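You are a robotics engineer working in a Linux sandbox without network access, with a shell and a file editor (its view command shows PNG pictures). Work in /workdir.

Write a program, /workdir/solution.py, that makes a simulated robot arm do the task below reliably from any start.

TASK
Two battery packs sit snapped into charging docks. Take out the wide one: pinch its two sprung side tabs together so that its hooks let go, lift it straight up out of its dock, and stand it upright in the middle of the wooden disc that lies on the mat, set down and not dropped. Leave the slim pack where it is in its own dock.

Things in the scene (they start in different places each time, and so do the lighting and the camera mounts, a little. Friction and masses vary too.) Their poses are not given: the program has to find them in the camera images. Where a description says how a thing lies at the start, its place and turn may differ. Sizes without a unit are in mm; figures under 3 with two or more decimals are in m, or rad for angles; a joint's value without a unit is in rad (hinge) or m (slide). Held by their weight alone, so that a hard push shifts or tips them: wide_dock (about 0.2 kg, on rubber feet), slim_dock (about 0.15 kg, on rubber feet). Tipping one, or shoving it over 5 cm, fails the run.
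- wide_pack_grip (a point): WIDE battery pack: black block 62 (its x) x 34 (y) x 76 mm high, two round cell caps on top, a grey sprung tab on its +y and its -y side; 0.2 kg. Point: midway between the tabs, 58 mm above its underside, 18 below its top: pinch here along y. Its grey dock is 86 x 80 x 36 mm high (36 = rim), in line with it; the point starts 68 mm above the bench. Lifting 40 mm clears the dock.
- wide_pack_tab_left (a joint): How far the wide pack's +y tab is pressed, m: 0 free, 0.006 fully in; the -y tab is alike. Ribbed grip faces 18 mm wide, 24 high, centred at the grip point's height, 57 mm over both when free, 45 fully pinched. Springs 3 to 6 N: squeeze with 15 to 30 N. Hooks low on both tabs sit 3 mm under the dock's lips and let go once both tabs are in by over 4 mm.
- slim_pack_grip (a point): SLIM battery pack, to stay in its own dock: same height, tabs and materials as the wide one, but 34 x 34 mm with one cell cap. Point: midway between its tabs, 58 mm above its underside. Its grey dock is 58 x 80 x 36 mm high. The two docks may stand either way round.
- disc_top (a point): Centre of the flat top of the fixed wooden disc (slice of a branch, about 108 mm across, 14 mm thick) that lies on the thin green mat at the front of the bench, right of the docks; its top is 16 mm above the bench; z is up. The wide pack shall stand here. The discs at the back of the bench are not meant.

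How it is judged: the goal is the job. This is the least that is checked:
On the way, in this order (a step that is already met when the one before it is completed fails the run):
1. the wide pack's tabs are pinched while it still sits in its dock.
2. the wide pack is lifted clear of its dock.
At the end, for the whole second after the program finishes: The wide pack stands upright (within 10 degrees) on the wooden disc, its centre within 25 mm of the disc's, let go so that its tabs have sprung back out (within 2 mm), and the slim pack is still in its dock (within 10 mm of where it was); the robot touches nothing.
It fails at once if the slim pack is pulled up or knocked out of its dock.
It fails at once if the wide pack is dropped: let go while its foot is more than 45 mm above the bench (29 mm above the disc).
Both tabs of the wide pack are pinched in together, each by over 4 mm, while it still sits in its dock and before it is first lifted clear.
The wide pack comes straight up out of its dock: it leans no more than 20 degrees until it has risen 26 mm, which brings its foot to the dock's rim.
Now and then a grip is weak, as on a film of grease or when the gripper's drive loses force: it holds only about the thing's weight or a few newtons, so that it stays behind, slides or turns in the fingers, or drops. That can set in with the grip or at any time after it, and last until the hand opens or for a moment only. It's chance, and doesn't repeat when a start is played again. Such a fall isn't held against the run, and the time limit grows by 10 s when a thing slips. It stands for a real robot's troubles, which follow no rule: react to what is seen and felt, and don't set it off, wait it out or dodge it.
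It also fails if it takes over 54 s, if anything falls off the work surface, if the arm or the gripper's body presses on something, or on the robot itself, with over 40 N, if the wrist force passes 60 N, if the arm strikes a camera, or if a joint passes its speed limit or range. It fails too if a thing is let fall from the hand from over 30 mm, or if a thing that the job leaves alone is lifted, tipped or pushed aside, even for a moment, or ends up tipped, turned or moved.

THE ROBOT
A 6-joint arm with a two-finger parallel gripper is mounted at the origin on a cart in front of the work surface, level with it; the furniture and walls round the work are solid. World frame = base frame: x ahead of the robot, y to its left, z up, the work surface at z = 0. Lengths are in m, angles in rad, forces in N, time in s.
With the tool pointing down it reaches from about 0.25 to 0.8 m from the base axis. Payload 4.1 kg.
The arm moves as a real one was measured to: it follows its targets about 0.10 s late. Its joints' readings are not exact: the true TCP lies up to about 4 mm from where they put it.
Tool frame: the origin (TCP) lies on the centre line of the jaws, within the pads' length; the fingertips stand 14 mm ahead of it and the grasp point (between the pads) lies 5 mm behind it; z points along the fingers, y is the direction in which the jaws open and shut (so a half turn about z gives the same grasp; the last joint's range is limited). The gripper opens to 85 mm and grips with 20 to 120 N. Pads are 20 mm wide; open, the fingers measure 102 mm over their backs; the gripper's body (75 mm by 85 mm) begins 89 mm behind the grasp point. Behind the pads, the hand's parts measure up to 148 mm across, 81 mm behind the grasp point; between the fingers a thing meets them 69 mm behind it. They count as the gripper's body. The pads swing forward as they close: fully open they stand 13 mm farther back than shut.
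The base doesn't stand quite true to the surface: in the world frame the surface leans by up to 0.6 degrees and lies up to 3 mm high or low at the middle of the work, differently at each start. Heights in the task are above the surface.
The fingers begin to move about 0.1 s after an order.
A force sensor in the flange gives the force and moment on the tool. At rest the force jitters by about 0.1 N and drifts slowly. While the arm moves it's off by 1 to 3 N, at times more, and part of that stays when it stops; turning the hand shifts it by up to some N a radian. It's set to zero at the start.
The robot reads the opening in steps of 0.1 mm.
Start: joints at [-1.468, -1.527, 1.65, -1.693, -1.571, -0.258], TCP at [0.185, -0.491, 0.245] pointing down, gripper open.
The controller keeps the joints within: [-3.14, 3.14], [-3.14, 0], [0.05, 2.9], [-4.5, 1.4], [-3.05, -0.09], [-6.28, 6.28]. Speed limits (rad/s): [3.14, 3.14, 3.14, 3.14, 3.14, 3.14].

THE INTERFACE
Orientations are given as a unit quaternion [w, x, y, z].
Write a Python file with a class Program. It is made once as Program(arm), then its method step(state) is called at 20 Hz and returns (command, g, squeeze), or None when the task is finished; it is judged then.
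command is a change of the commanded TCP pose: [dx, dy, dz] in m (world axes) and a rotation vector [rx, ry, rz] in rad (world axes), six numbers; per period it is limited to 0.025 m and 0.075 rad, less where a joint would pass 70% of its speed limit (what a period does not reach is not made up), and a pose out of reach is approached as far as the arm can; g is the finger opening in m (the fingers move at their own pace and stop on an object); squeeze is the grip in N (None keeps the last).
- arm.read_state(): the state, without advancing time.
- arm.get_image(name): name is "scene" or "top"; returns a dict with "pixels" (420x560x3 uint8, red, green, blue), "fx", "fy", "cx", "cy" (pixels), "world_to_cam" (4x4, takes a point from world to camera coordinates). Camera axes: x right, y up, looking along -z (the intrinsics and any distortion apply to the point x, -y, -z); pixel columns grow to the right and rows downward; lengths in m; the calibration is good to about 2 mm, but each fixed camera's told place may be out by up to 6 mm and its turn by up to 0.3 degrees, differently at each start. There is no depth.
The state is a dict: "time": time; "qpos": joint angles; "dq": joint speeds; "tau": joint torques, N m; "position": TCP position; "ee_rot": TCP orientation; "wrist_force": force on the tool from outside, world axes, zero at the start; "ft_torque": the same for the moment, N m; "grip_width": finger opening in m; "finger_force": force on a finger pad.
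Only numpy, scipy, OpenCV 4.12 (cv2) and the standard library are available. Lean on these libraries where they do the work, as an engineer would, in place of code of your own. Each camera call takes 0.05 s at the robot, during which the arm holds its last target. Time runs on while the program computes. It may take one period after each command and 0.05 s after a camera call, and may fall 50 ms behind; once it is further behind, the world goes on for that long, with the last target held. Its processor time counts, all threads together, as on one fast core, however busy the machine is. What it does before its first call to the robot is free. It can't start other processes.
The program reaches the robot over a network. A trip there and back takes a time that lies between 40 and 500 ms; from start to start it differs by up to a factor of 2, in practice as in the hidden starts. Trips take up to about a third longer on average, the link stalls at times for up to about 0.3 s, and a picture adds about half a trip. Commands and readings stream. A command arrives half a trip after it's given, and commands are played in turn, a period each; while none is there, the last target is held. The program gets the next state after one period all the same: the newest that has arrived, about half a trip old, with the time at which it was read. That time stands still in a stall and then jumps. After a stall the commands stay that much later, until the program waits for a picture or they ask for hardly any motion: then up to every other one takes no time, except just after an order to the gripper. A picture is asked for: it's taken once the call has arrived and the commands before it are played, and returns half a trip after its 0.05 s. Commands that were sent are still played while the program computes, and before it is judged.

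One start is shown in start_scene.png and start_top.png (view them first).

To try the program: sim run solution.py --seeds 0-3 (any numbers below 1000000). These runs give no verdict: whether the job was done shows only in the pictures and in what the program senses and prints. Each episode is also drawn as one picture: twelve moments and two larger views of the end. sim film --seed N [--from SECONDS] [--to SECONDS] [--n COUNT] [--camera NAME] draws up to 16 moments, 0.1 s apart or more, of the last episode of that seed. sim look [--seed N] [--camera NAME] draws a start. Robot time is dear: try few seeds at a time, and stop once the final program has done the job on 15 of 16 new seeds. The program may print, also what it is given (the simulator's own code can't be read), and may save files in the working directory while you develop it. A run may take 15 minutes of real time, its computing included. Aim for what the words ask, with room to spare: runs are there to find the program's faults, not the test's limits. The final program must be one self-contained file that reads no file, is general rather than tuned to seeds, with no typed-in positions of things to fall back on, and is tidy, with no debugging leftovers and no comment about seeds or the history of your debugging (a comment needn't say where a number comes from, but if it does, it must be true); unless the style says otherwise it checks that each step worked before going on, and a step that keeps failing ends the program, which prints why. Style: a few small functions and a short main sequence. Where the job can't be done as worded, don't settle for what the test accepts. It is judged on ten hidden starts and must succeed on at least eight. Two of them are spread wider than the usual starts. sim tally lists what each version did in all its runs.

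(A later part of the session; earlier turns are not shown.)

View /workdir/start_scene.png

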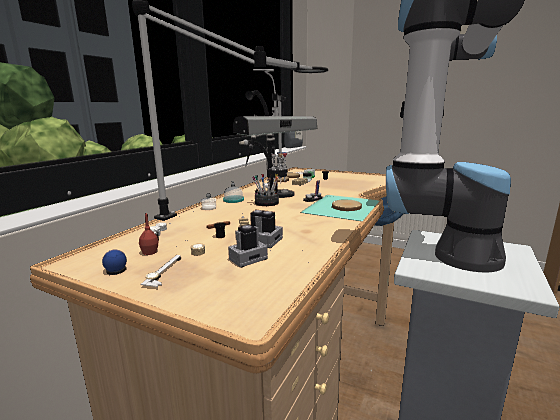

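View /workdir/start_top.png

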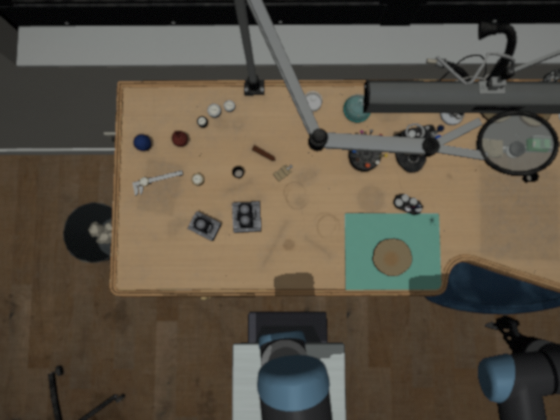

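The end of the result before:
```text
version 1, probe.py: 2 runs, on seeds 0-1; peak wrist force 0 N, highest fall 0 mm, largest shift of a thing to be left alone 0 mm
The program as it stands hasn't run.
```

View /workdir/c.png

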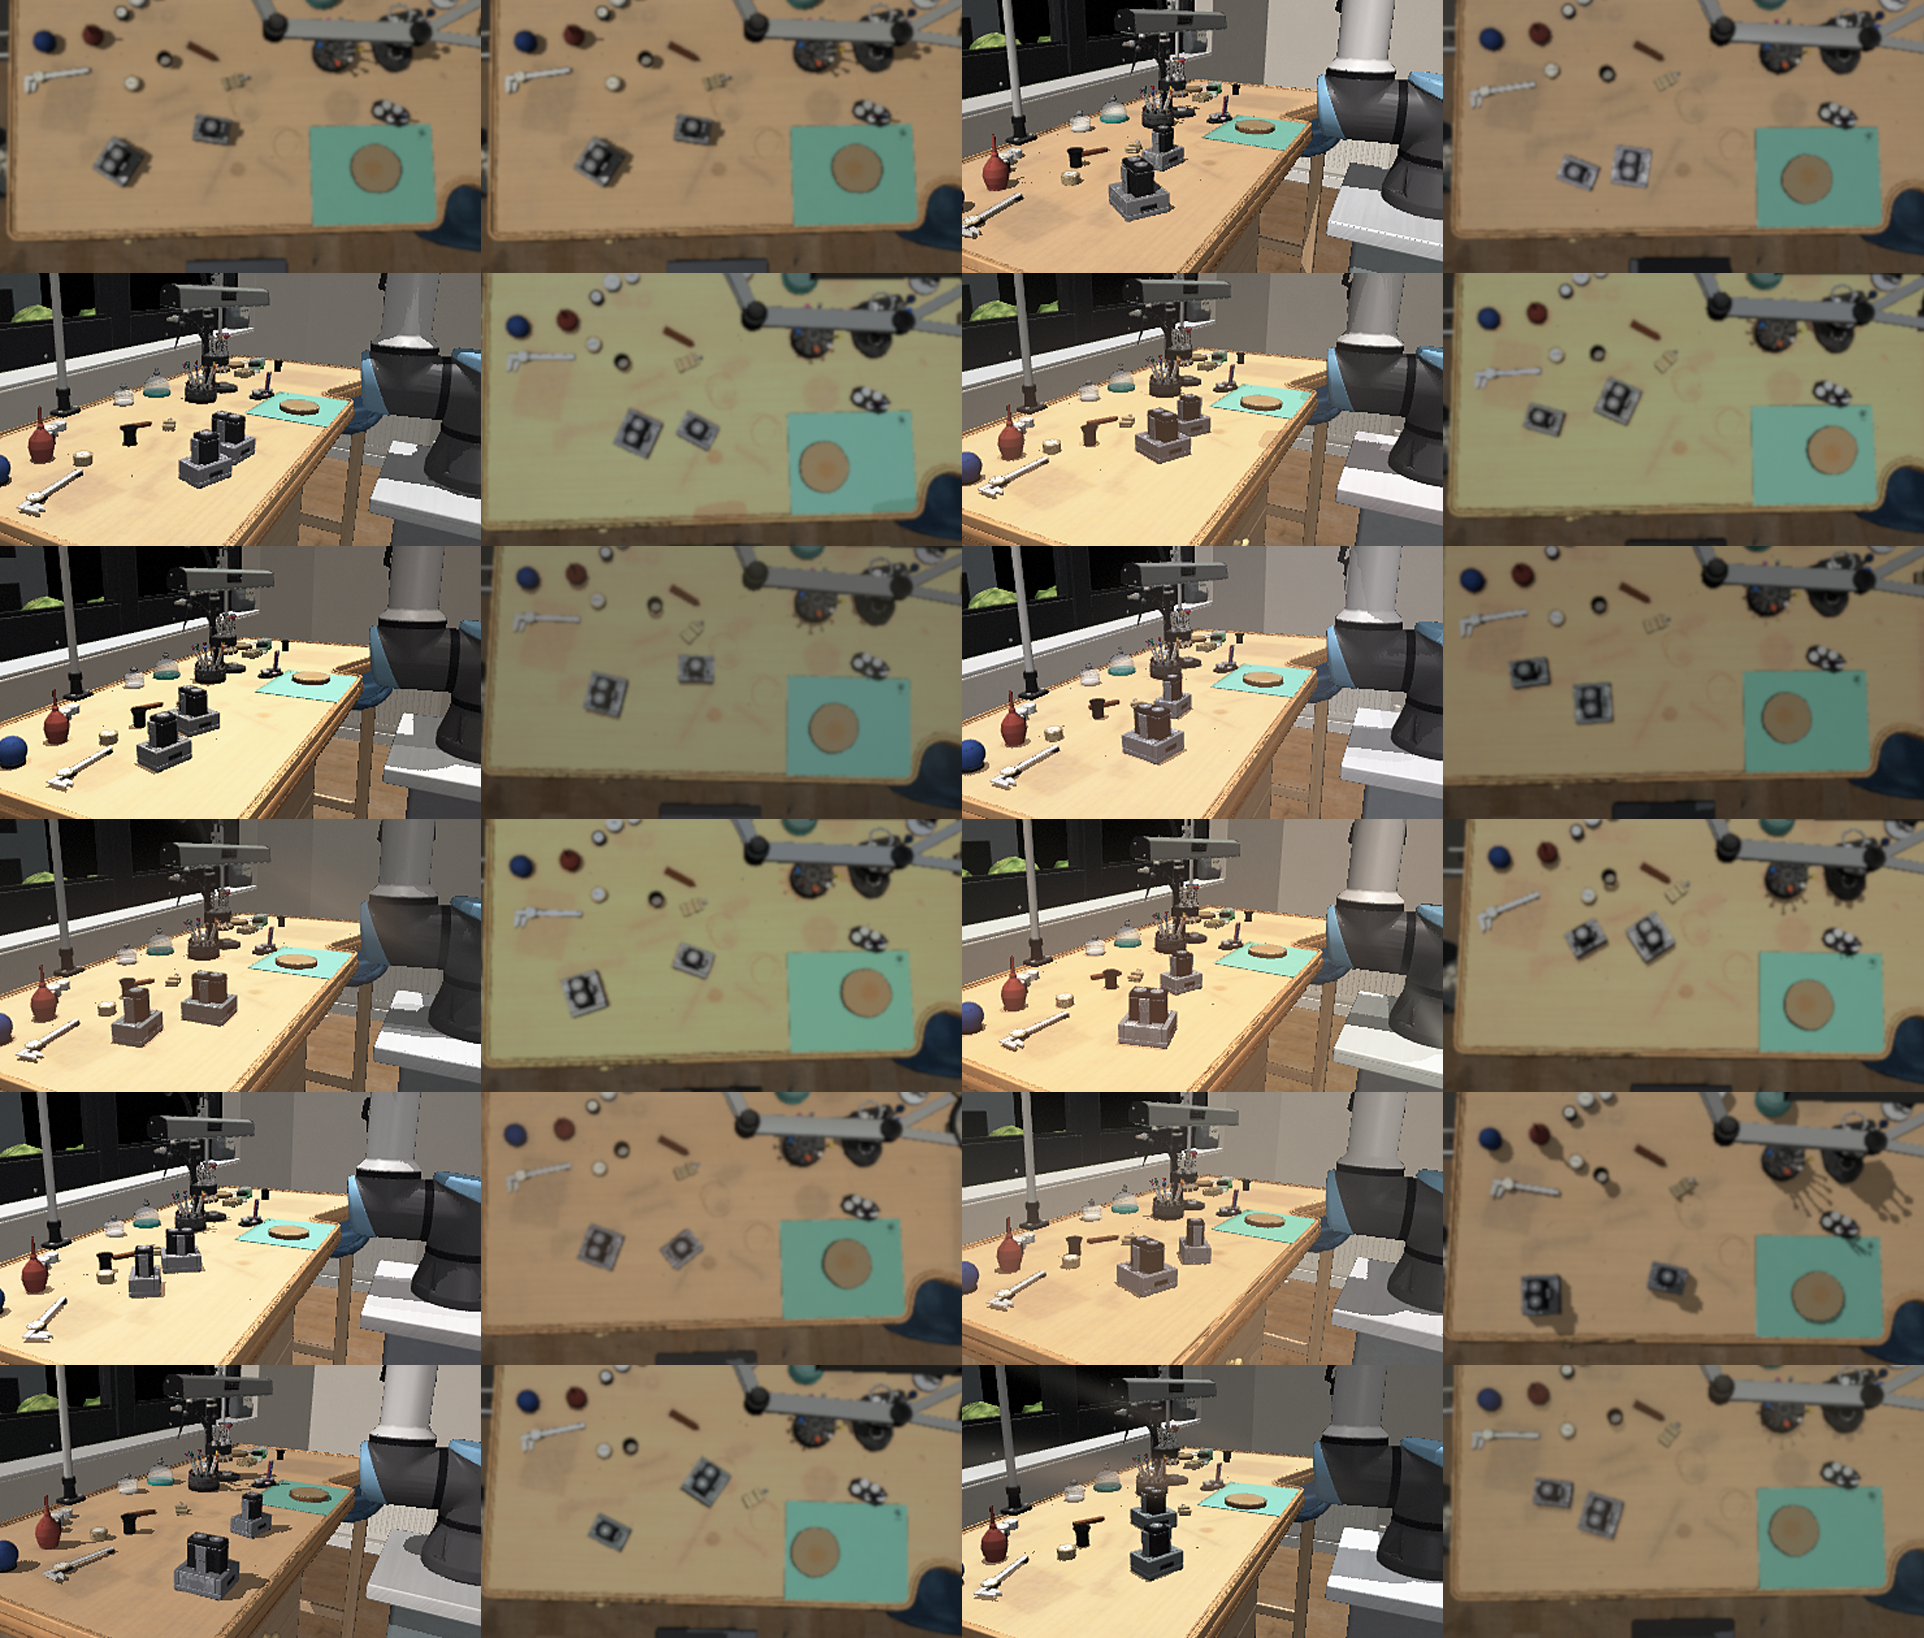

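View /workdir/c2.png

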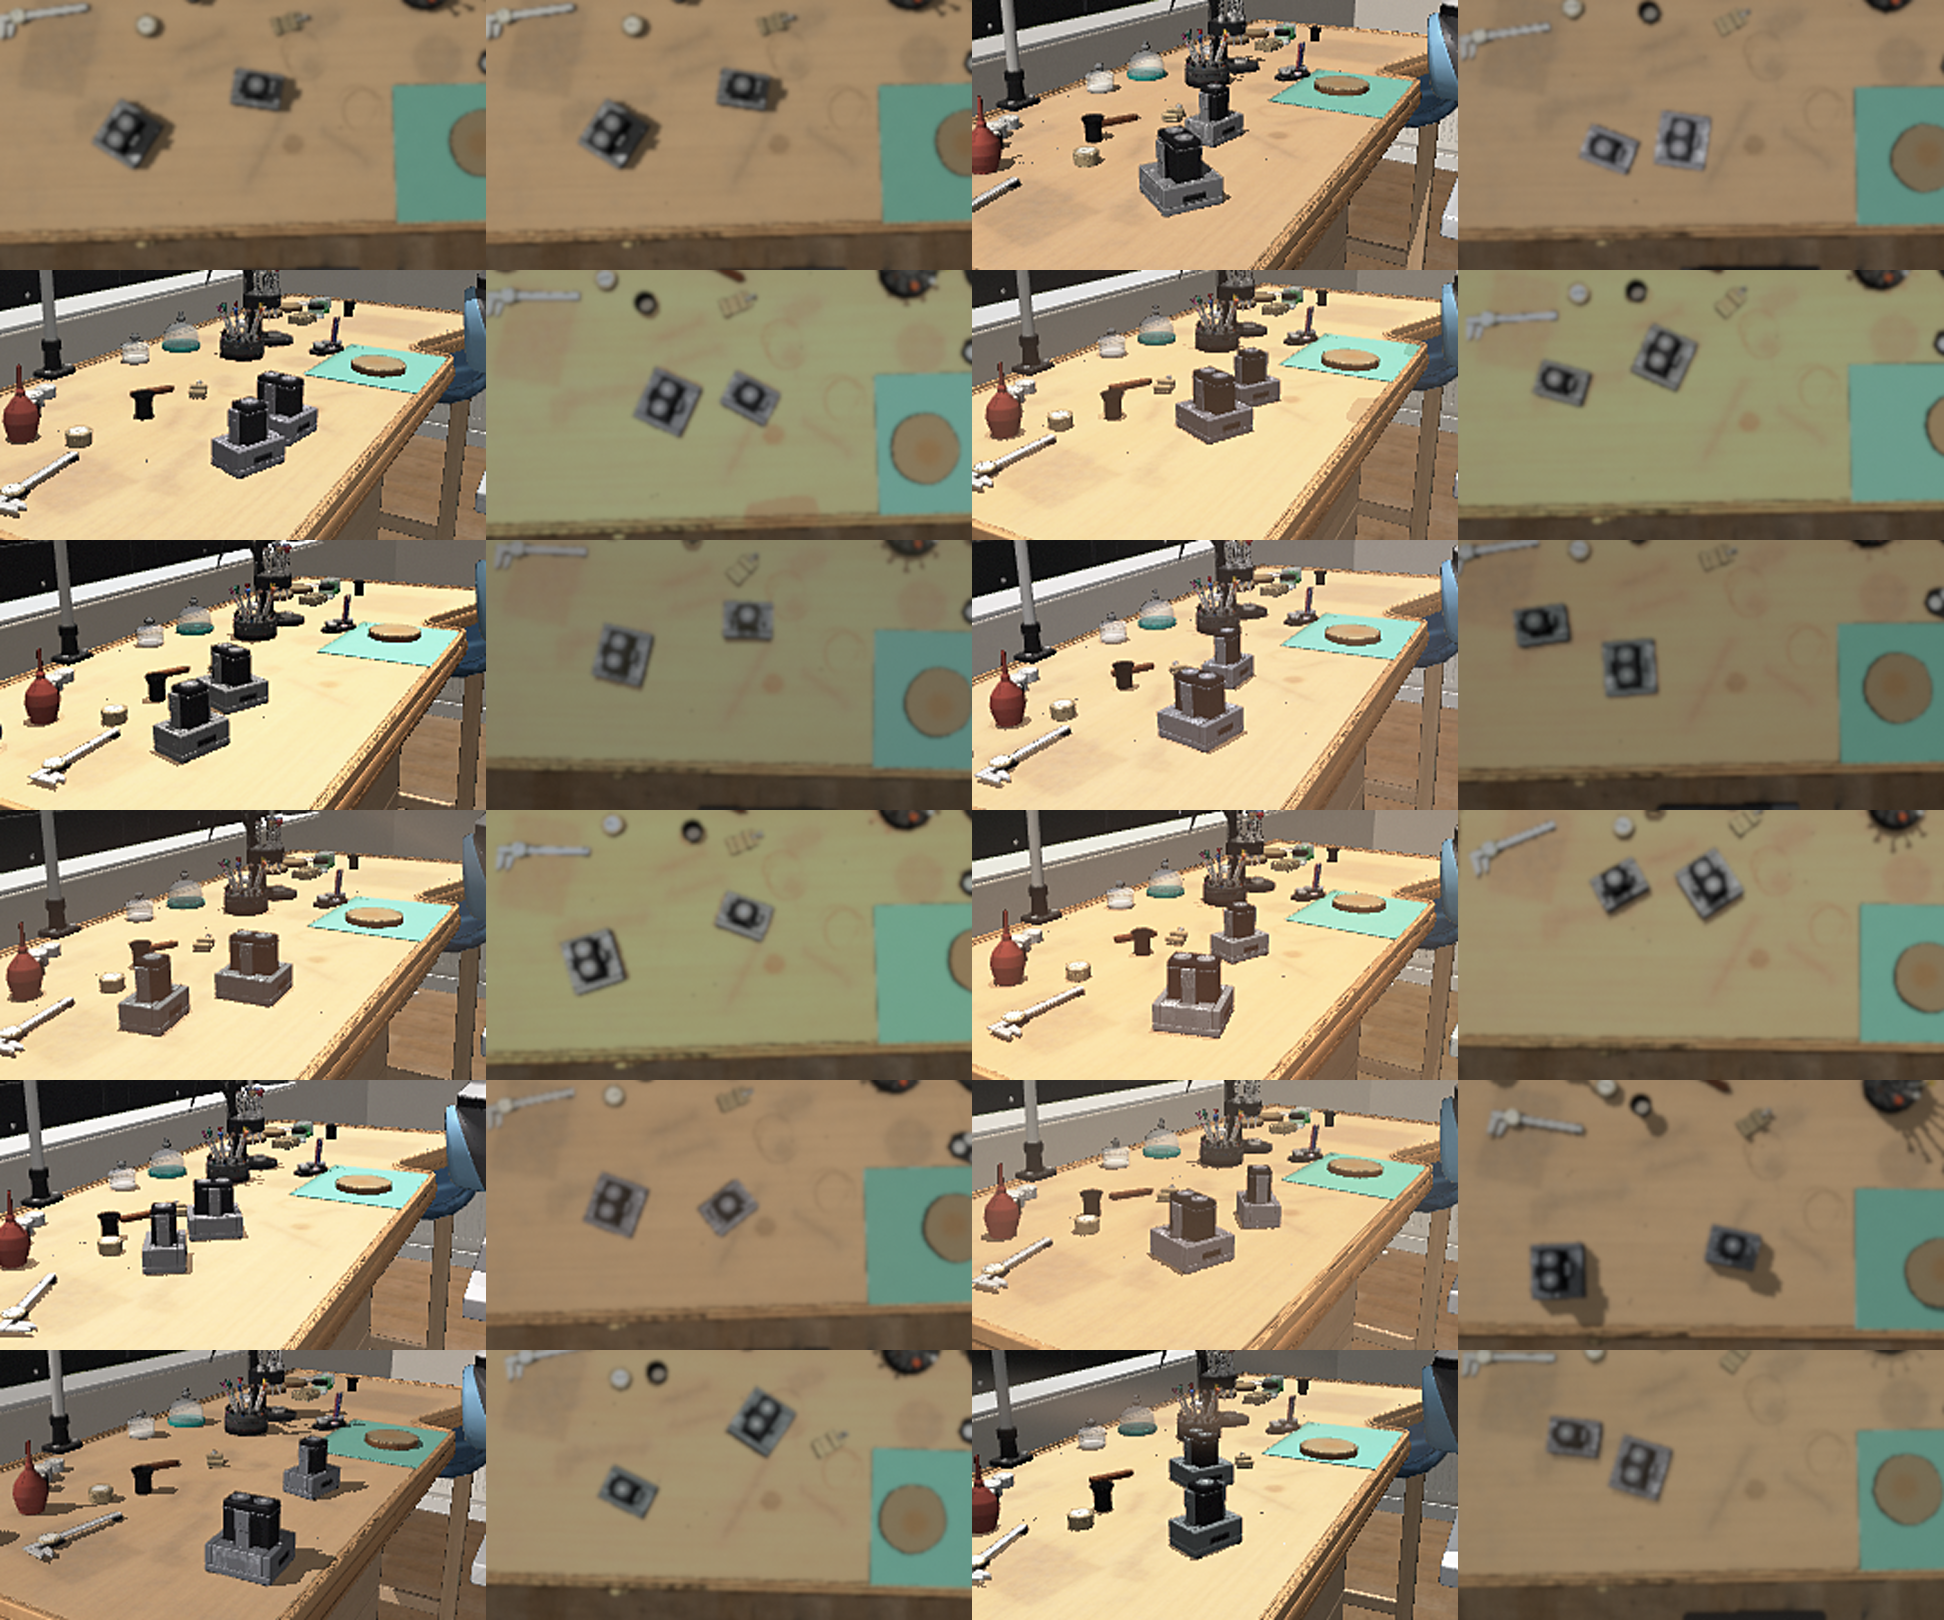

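```bash
cd /workdir; rm looks/*; for s in $(seq 2 25); do cp pics/look_$((3+2*(s-2))).png looks/top_$s.png; cp pics/look_$((4+2*(s-2))).png looks/scene_$s.png; done
python3 -c "
import cv2,numpy as np
im=[cv2.resize(cv2.imread(f'looks/top_{s}.png')[110:320,110:480],None,fx=1.3,fy=1.3,interpolation=cv2.INTER_CUBIC) for s in range(14,26)]
cv2.imwrite('c.png',np.vstack([np.hstack(im[i:i+4]) for i in range(0,12,4)]))
a=cv2.imread('looks/scene_11.png')[225:300,205:280];b=cv2.imread('looks/top_11.png')[225:275,170:220]
c=cv2.imread('looks/scene_8.png')[225:300,205:280];d=cv2.imread('looks/top_8.png')[215:265,165:215]
R=lambda x:cv2.resize(x,(600,600),interpolation=cv2.INTER_NEAREST)
cv2.imwrite('c2.png',np.vstack([np.hstack([R(a),R(b)]),np.hstack([R(c),R(d)])]))
"
```

View /workdir/c.png

View /workdir/c2.png

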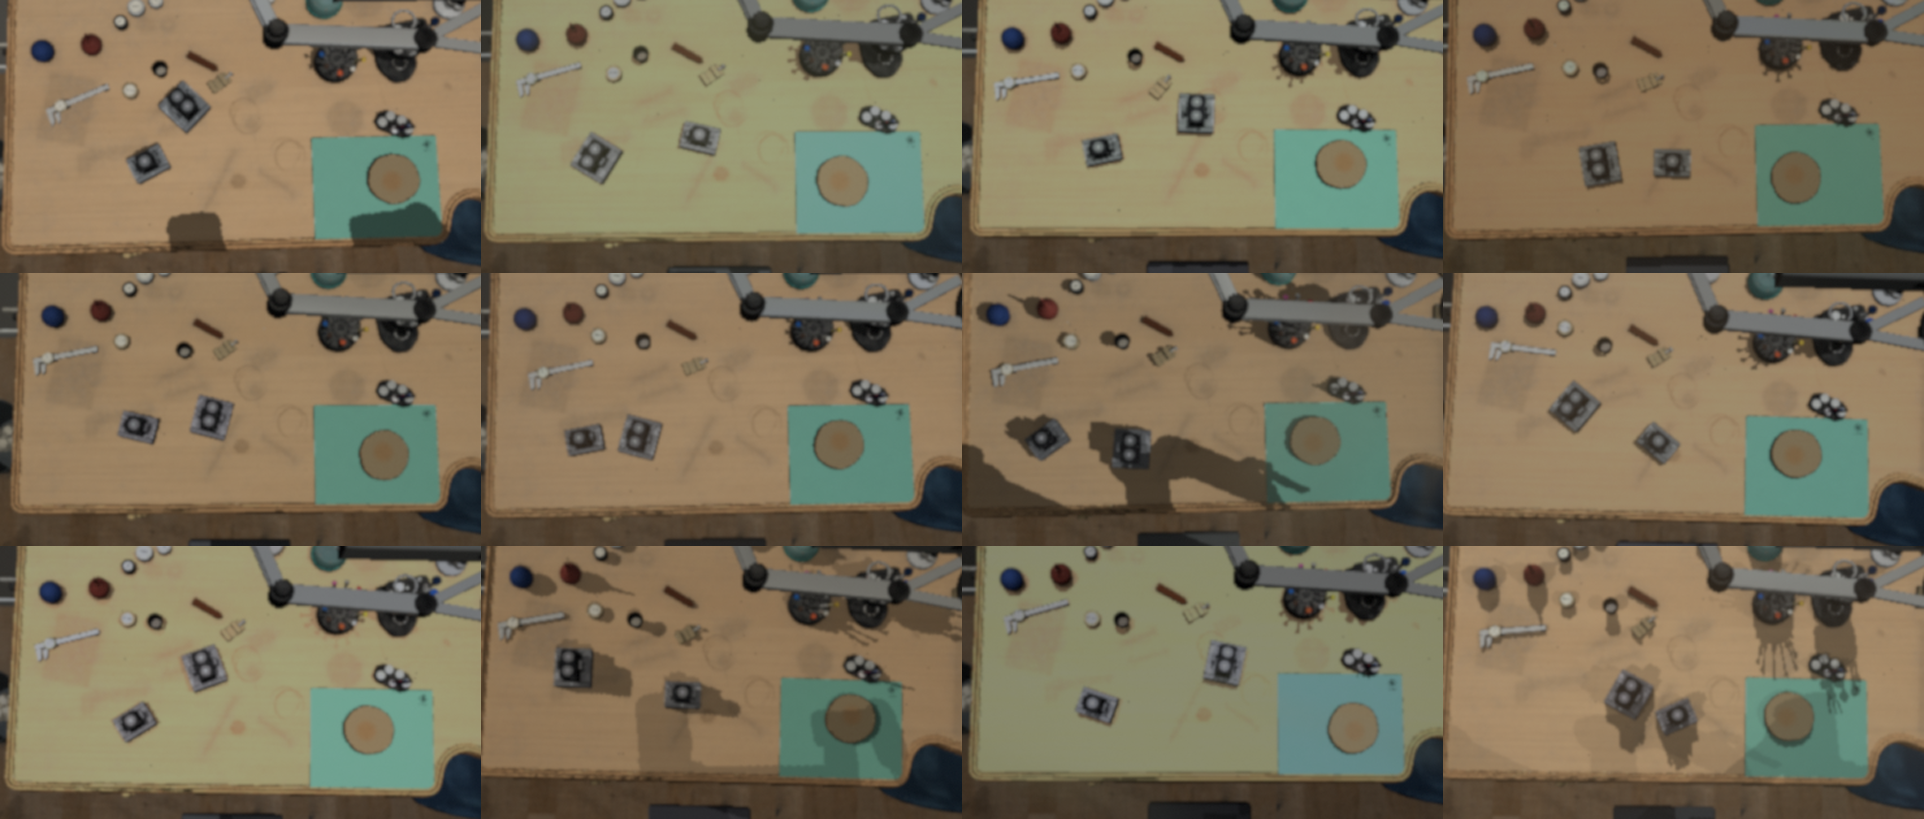

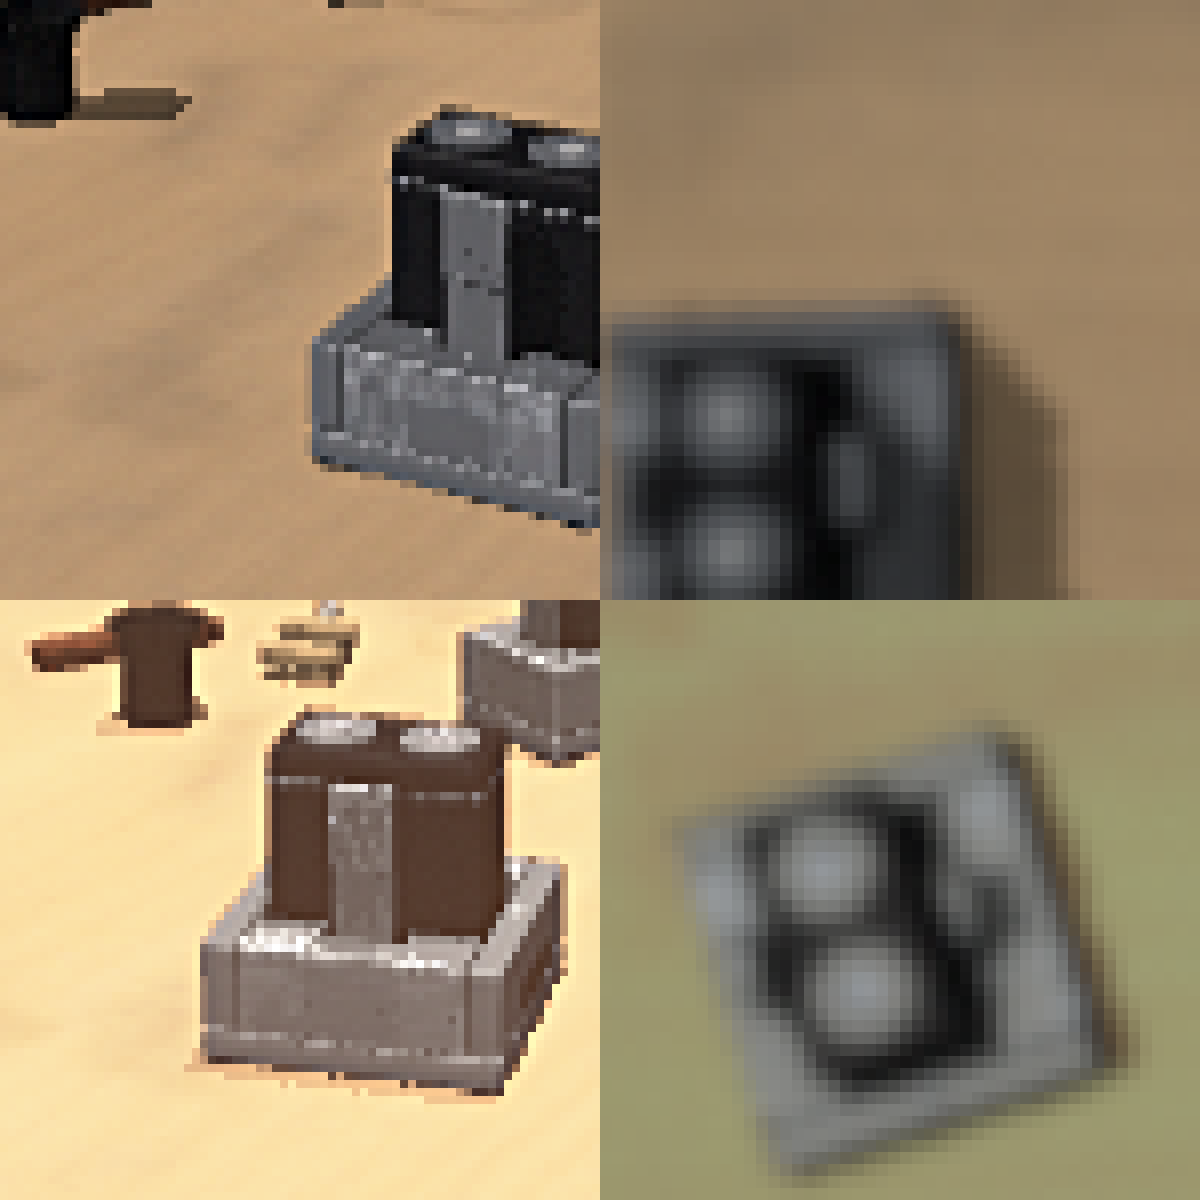

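```bash
cd /workdir; cat > tri.py <<'E'
import pickle,glob,cv2,numpy as np
fs=sorted(glob.glob('data/*.pkl'))
D=[pickle.load(open(f,'rb')) for f in fs]
def ray(c,u,v):
    T=np.linalg.inv(c['world_to_cam']); d=T[:3,:3]@[(u-c['cx'])/c['fx'],-(v-c['cy'])/c['fy'],-1]; return T[:3,3],d/np.linalg.norm(d)
ims=[]
for d in D:
    c=d['top']; T=np.linalg.inv(c['world_to_cam'])
    xs=0.95-np.arange(350)*0.002; ys=0.6-np.arange(600)*0.002
    X,Y=np.meshgrid(xs,ys,indexing='ij'); P=np.stack([X,Y,0*X,0*X+1],-1)@c['world_to_cam'].T
    u=c['cx']+c['fx']*P[...,0]/-P[...,2]; v=c['cy']-c['fy']*P[...,1]/-P[...,2]
    ims.append(cv2.remap(c['pixels'],u.astype('f4'),v.astype('f4'),cv2.INTER_LINEAR))
g=[cv2.cvtColor(i,cv2.COLOR_RGB2GRAY).astype('f4') for i in ims]
print(cv2.phaseCorrelate(g[0],g[1]))
cv2.imwrite('c.png',cv2.resize(np.vstack(ims),None,fx=1.3,fy=1.3)[:,:,::-1])
d=D[0]
cv2.imwrite('c2.png',cv2.resize(np.hstack([d['top']['pixels'],d['scene']['pixels']]),None,fx=1.7,fy=1.7)[:,:,::-1])
E
python3 tri.py
```

View /workdir/c.png

View /workdir/c2.png

```text
((0.14413524861964788, -5.469905334122529), 0.04954148045292607)
```

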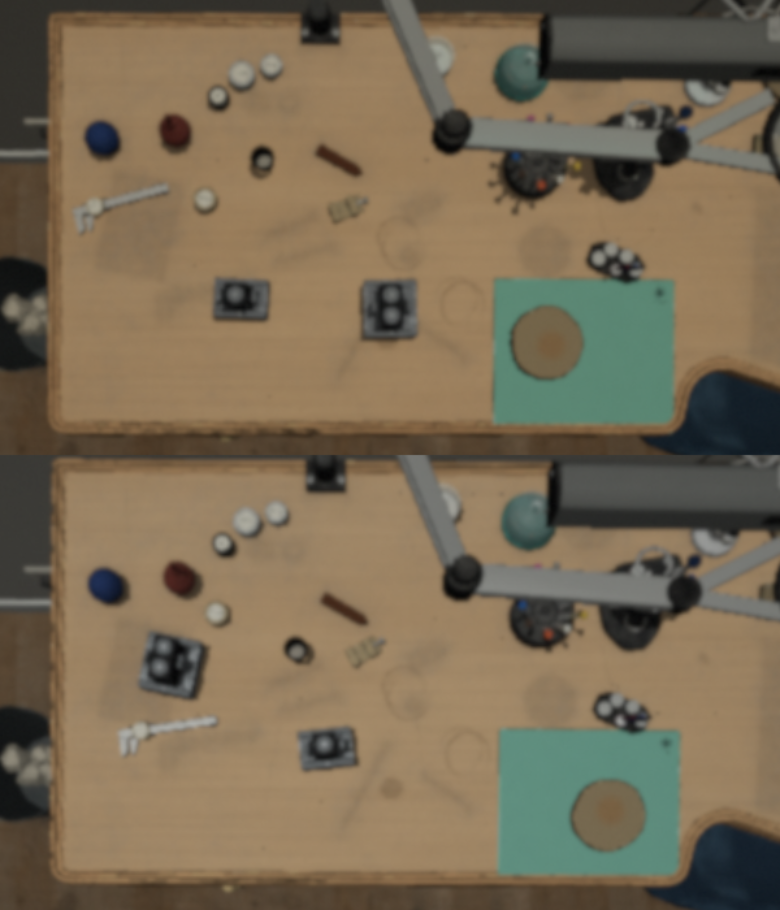

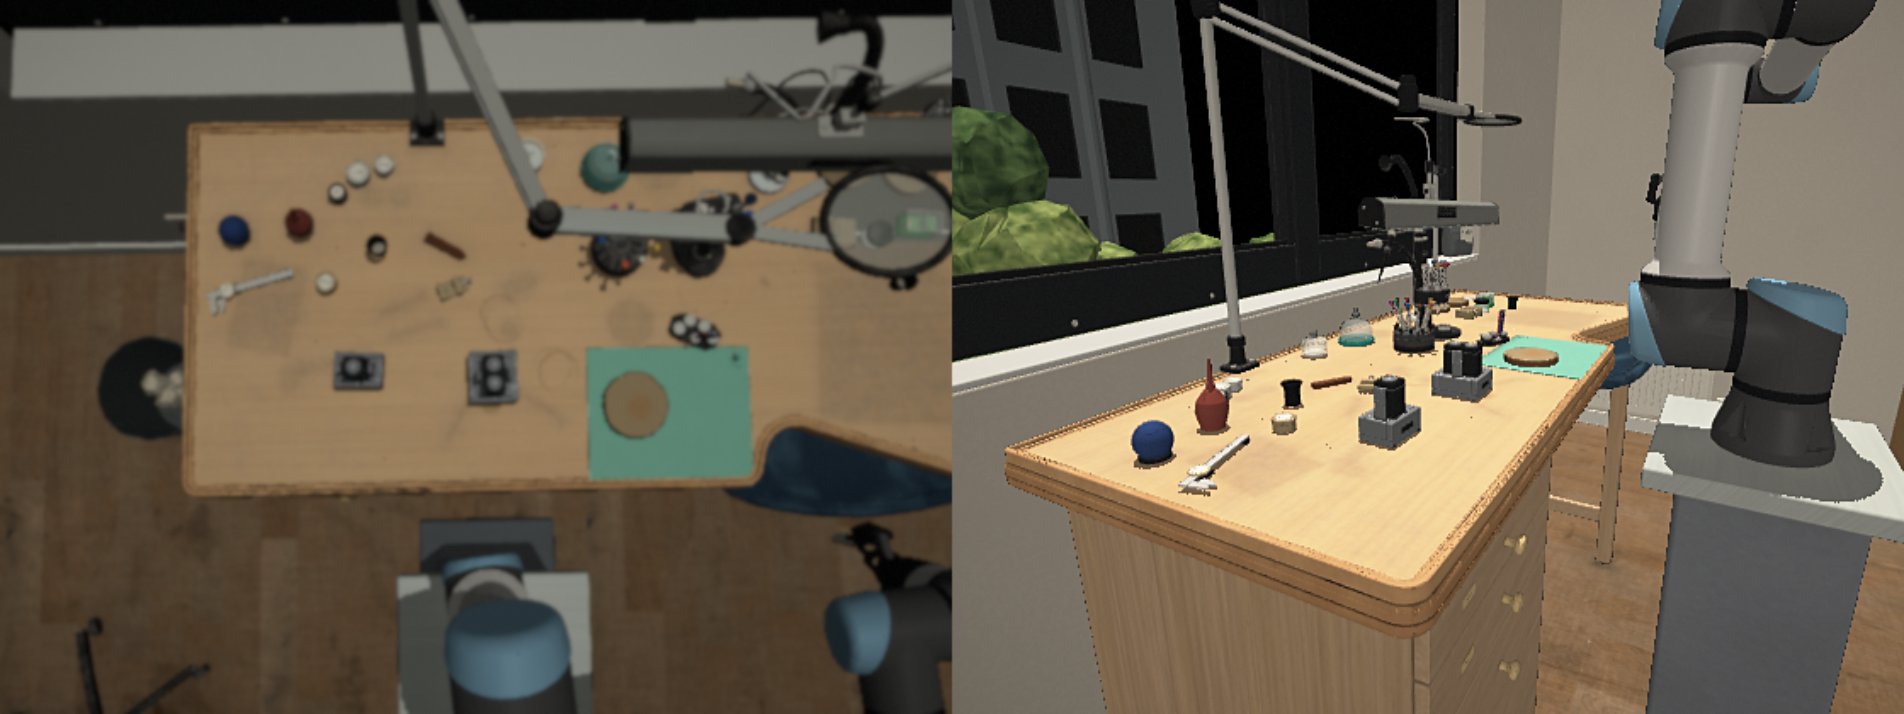

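```bash
cd /workdir; cat >> tri.py <<'E'
def tri(a,b):
    A=0;B=0
    for o,v in (ray(d['top'],a[0]/1.7,a[1]/1.7),ray(d['scene'],b[0]/1.7-560,b[1]/1.7)):
        M=np.eye(3)-np.outer(v,v);A=A+M;B=B+M@o
    return np.linalg.solve(A,B).round(3)
print('elbow',tri((545,218),(1408,100)),'j2',tri((738,228),(1462,112)),'ring',tri((888,222),(1494,120)),'tube',tri((625,145),(1370,212)),'corner',tri((190,490),(1425,590)), 'pen',tri((705,340),(1502,312)))
E
python3 tri.py
cat > vis.py <<'E'
import cv2
import numpy as np
from scipy.optimize import least_squares
from scipy.spatial.transform import Rotation

DOCK, BODY, TAB, CAP = 1, 2, 3, 4

def box(size, centre):
    corners = np.array([(x, y, z) for x in (-.5, .5) for y in (-.5, .5) for z in (-.5, .5)])
    return corners * size + centre

def circle(radius, centre):
    a = np.linspace(0, 2 * np.pi, 16, endpoint=False)
    return np.c_[np.cos(a), np.sin(a), 0 * a] * radius + centre

def pack_model(length, caps):
    return ([(BODY, box((length, .034, .076), (0, 0, .038)))]
            + [(TAB, box((.018, .007, .044), (0, y, .048))) for y in (-.025, .025)]
            + [(CAP, circle(.0115, (x, 0, .077))) for x in caps])

def docked(pack, length):
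    return [(DOCK, box((length, .080, .036), (0, 0, .008)))] + pack

WIDE = pack_model(.062, (-.015, .015))
WIDE_DOCKED = docked(WIDE, .086)
SLIM_DOCKED = docked(pack_model(.034, (0,)), .058)

def project(cam, points):
    T = cam["world_to_cam"]
    p = points @ T[:3, :3].T + T[:3, 3]
    return np.stack([cam["cx"] - cam["fx"] * p[..., 0] / p[..., 2], cam["cy"] + cam["fy"] * p[..., 1] / p[..., 2]], -1)
E
cat > t1.py <<'E'
from vis import *
import pickle,glob
D=[pickle.load(open(f,'rb')) for f in sorted(glob.glob('data/*.pkl'))]
cam=dict(D[0]['top'])
out=[]
for s in (4,5,6,11,15,20,23,25):
    im=cv2.imread(f'looks/top_{s}.png')[150:300,150:450,::-1].astype('f4')
    r,g,b=im.transpose(2,0,1); t=im.sum(2)+1
    f=lambda a,lo,hi:np.repeat(np.clip((a-lo)/(hi-lo)*255,0,255)[...,None],3,2)
    out.append(np.hstack([im,f(b/t,.2,.36),f((g-r)/t,-.1,.2),f(b/np.maximum(r,g),.5,1.1)]))
cv2.imwrite('c.png',cv2.resize(np.vstack(out),None,fx=1.5,fy=1.5)[:,:,::-1].astype('u1'))
E
python3 t1.py
```

View /workdir/c.png

```text
((0.14413524861964788, -5.469905334122529), 0.04954148045292607)
elbow [ 0.615 -0.052  0.488] j2 [ 0.603 -0.266  0.49 ] ring [ 0.603 -0.435  0.491] tube [ 0.774 -0.181  0.291] corner [0.291 0.51  0.004] pen [ 0.527 -0.344  0.069]
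```

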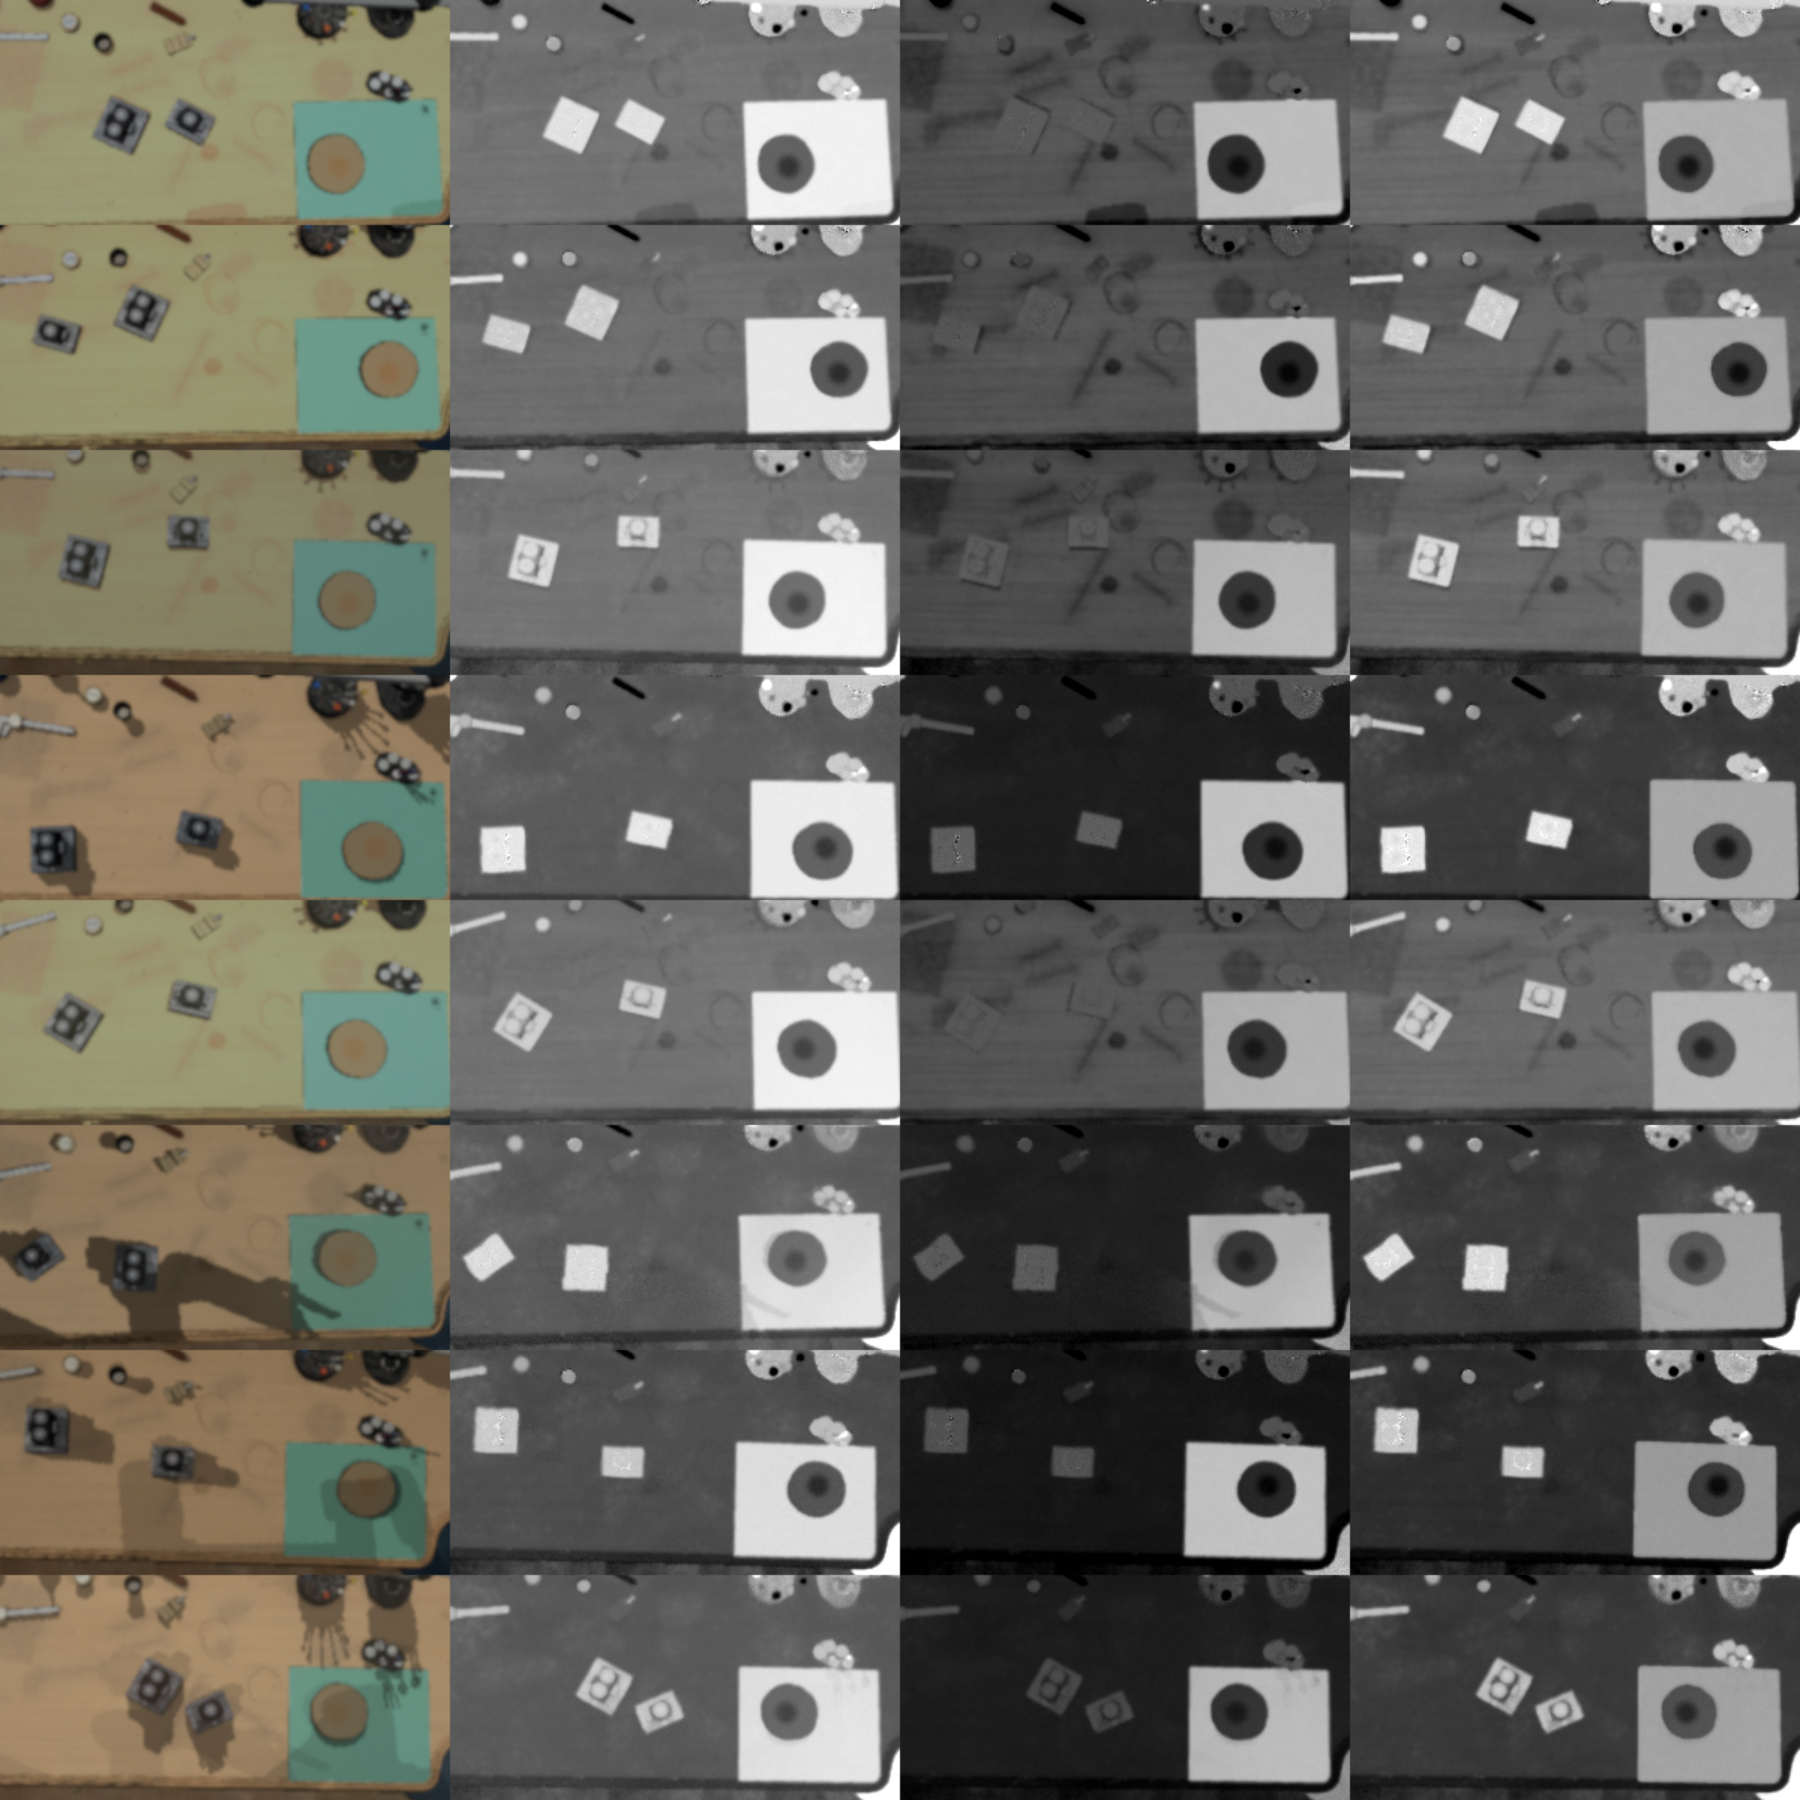

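```bash
cd /workdir; cat >> vis.py <<'E'

def placed(model, position, rotation):
    """The model's parts in world coordinates."""
    R = Rotation.from_rotvec(rotation).as_matrix()
    return [(kind, points @ R.T + position) for kind, points in model]

def upright(model, x, y, yaw, z):
    return placed(model, (x, y, z), (0, 0, yaw))

def render(cam, parts, corner, size, k=4):
    """How much of each pixel of a window each material covers (0 is the background)."""
    eye = np.linalg.inv(cam["world_to_cam"])[:3, 3]
    label = np.zeros((size * k, size * k), np.uint8)
    for kind, points in sorted(parts, key=lambda p: (p[0] != DOCK, p[0] == CAP, -np.linalg.norm((p[1].mean(0) - eye)[:2]))):
        uv = ((project(cam, points) - corner + .5) * k - .5) * 16
        cv2.fillConvexPoly(label, cv2.convexHull(uv.round().astype(np.int32)), kind, shift=4)
    cover = cv2.LUT(cv2.merge([label] * 4), ONEHOT)
    cover = cv2.resize(cover, (size, size), interpolation=cv2.INTER_AREA).astype(np.float32) / 255
    return cv2.GaussianBlur(cover, (0, 0), cam["blur"]).reshape(-1, 4)
ONEHOT = (255 * (np.arange(256)[:, None] == np.arange(1, 5))).astype(np.uint8)[None]

def fit(cam, parts_at, guess, steps, size=56, iters=12):
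    centre = project(cam, np.vstack([p for _, p in parts_at(guess)]).mean(0))
    corner = np.round(centre - size / 2).astype(int)
    patch = cv2.getRectSubPix(cam["pixels"], (size, size), tuple(corner + (size - 1) / 2)).reshape(-1, 3).astype(np.float32)
    grey = patch.mean(1)
    blue = patch[:, 2] / (patch.sum(1) + 1)
    def residual(p):
        cover = render(cam, parts_at(guess + p * steps), corner, size)
        inside = cover.sum(1)
        A = np.c_[cover, 1 - inside]
        w = np.ones(len(A))
        c = np.linalg.solve(A.T @ A + 1e-3 * np.eye(5), A.T @ np.c_[grey, blue])
        r = A @ c - np.c_[grey, blue]
        return np.r_[r[:, 0] / grey.mean() * (0.3 + 0.7 * inside), r[:, 1] * 6]
    def jac(p):
        return np.stack([(residual(p + d) - residual(p - d)) / 2 for d in np.eye(len(p))], 1)
    r = least_squares(residual, np.zeros(len(guess)), jac, max_nfev=iters, xtol=.01, loss="soft_l1", f_scale=.15)
    return guess + r.x * steps, r.cost

def on_plane(cam, uv, z):
    T = np.linalg.inv(cam["world_to_cam"])
    uv = np.asarray(uv, float)
    ray = np.stack([(uv[..., 0] - cam["cx"]) / cam["fx"], (cam["cy"] - uv[..., 1]) / cam["fy"], -np.ones(uv.shape[:-1])], -1) @ T[:3, :3].T
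    return (T[:3, 3] + ray * (z - T[2, 3]) / ray[..., 2:])[..., :2]
E
cat > t2.py <<'E'
from vis import *
import pickle,glob,time
D=[pickle.load(open(f,'rb')) for f in sorted(glob.glob('data/*.pkl'))[:2]]
def outline(cam,parts,size=64,k=7):
    c=np.round(project(cam,np.vstack([p for _,p in parts]).mean(0))-size/2).astype(int)
    im=cv2.resize(cam['pixels'][c[1]:c[1]+size,c[0]:c[0]+size],None,fx=k,fy=k,interpolation=cv2.INTER_CUBIC).copy()
    for kind,p in parts:
        cv2.polylines(im,[cv2.convexHull((((project(cam,p)-c+.5)*k-.5)).round().astype('i4'))],True,[(255,0,0),(0,255,0),(0,128,255),(255,255,0)][kind-1])
    return im
rows=[]
for d,g in zip(D,[(.482,.0,0),(.63,.335,-.2)]):
    d['top']['blur']=1.1; d['scene']['blur']=.6
    f=lambda p:upright(WIDE_DOCKED,*p,.01)
    row=[]
    p=np.array(g)
    for n in ('top','scene'):
        t=time.time();p,c=fit(d[n],f,p,np.array([.001,.001,.03]),size=56 if n=='top' else 72,iters=25);print(n,p,c,time.time()-t)
        row.append(outline(d[n],f(p)))
    rows.append(np.hstack(row))
cv2.imwrite('c.png',np.vstack(rows)[:,:,::-1])
E
OMP_NUM_THREADS=1 python3 t2.py
```

View /workdir/c.png

```text
top [0.47358351 0.00180573 0.01764319] 5.924398765531842 0.03818511962890625
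scene [0.47563538 0.00497676 0.13969077] 160.7711413986803 0.04490065574645996
top [ 0.62290072  0.33226173 -0.20643662] 14.017812826482247 0.029828786849975586
scene [ 0.6187504   0.3215735  -0.26842616] 91.08629688628167 0.06792306900024414
```

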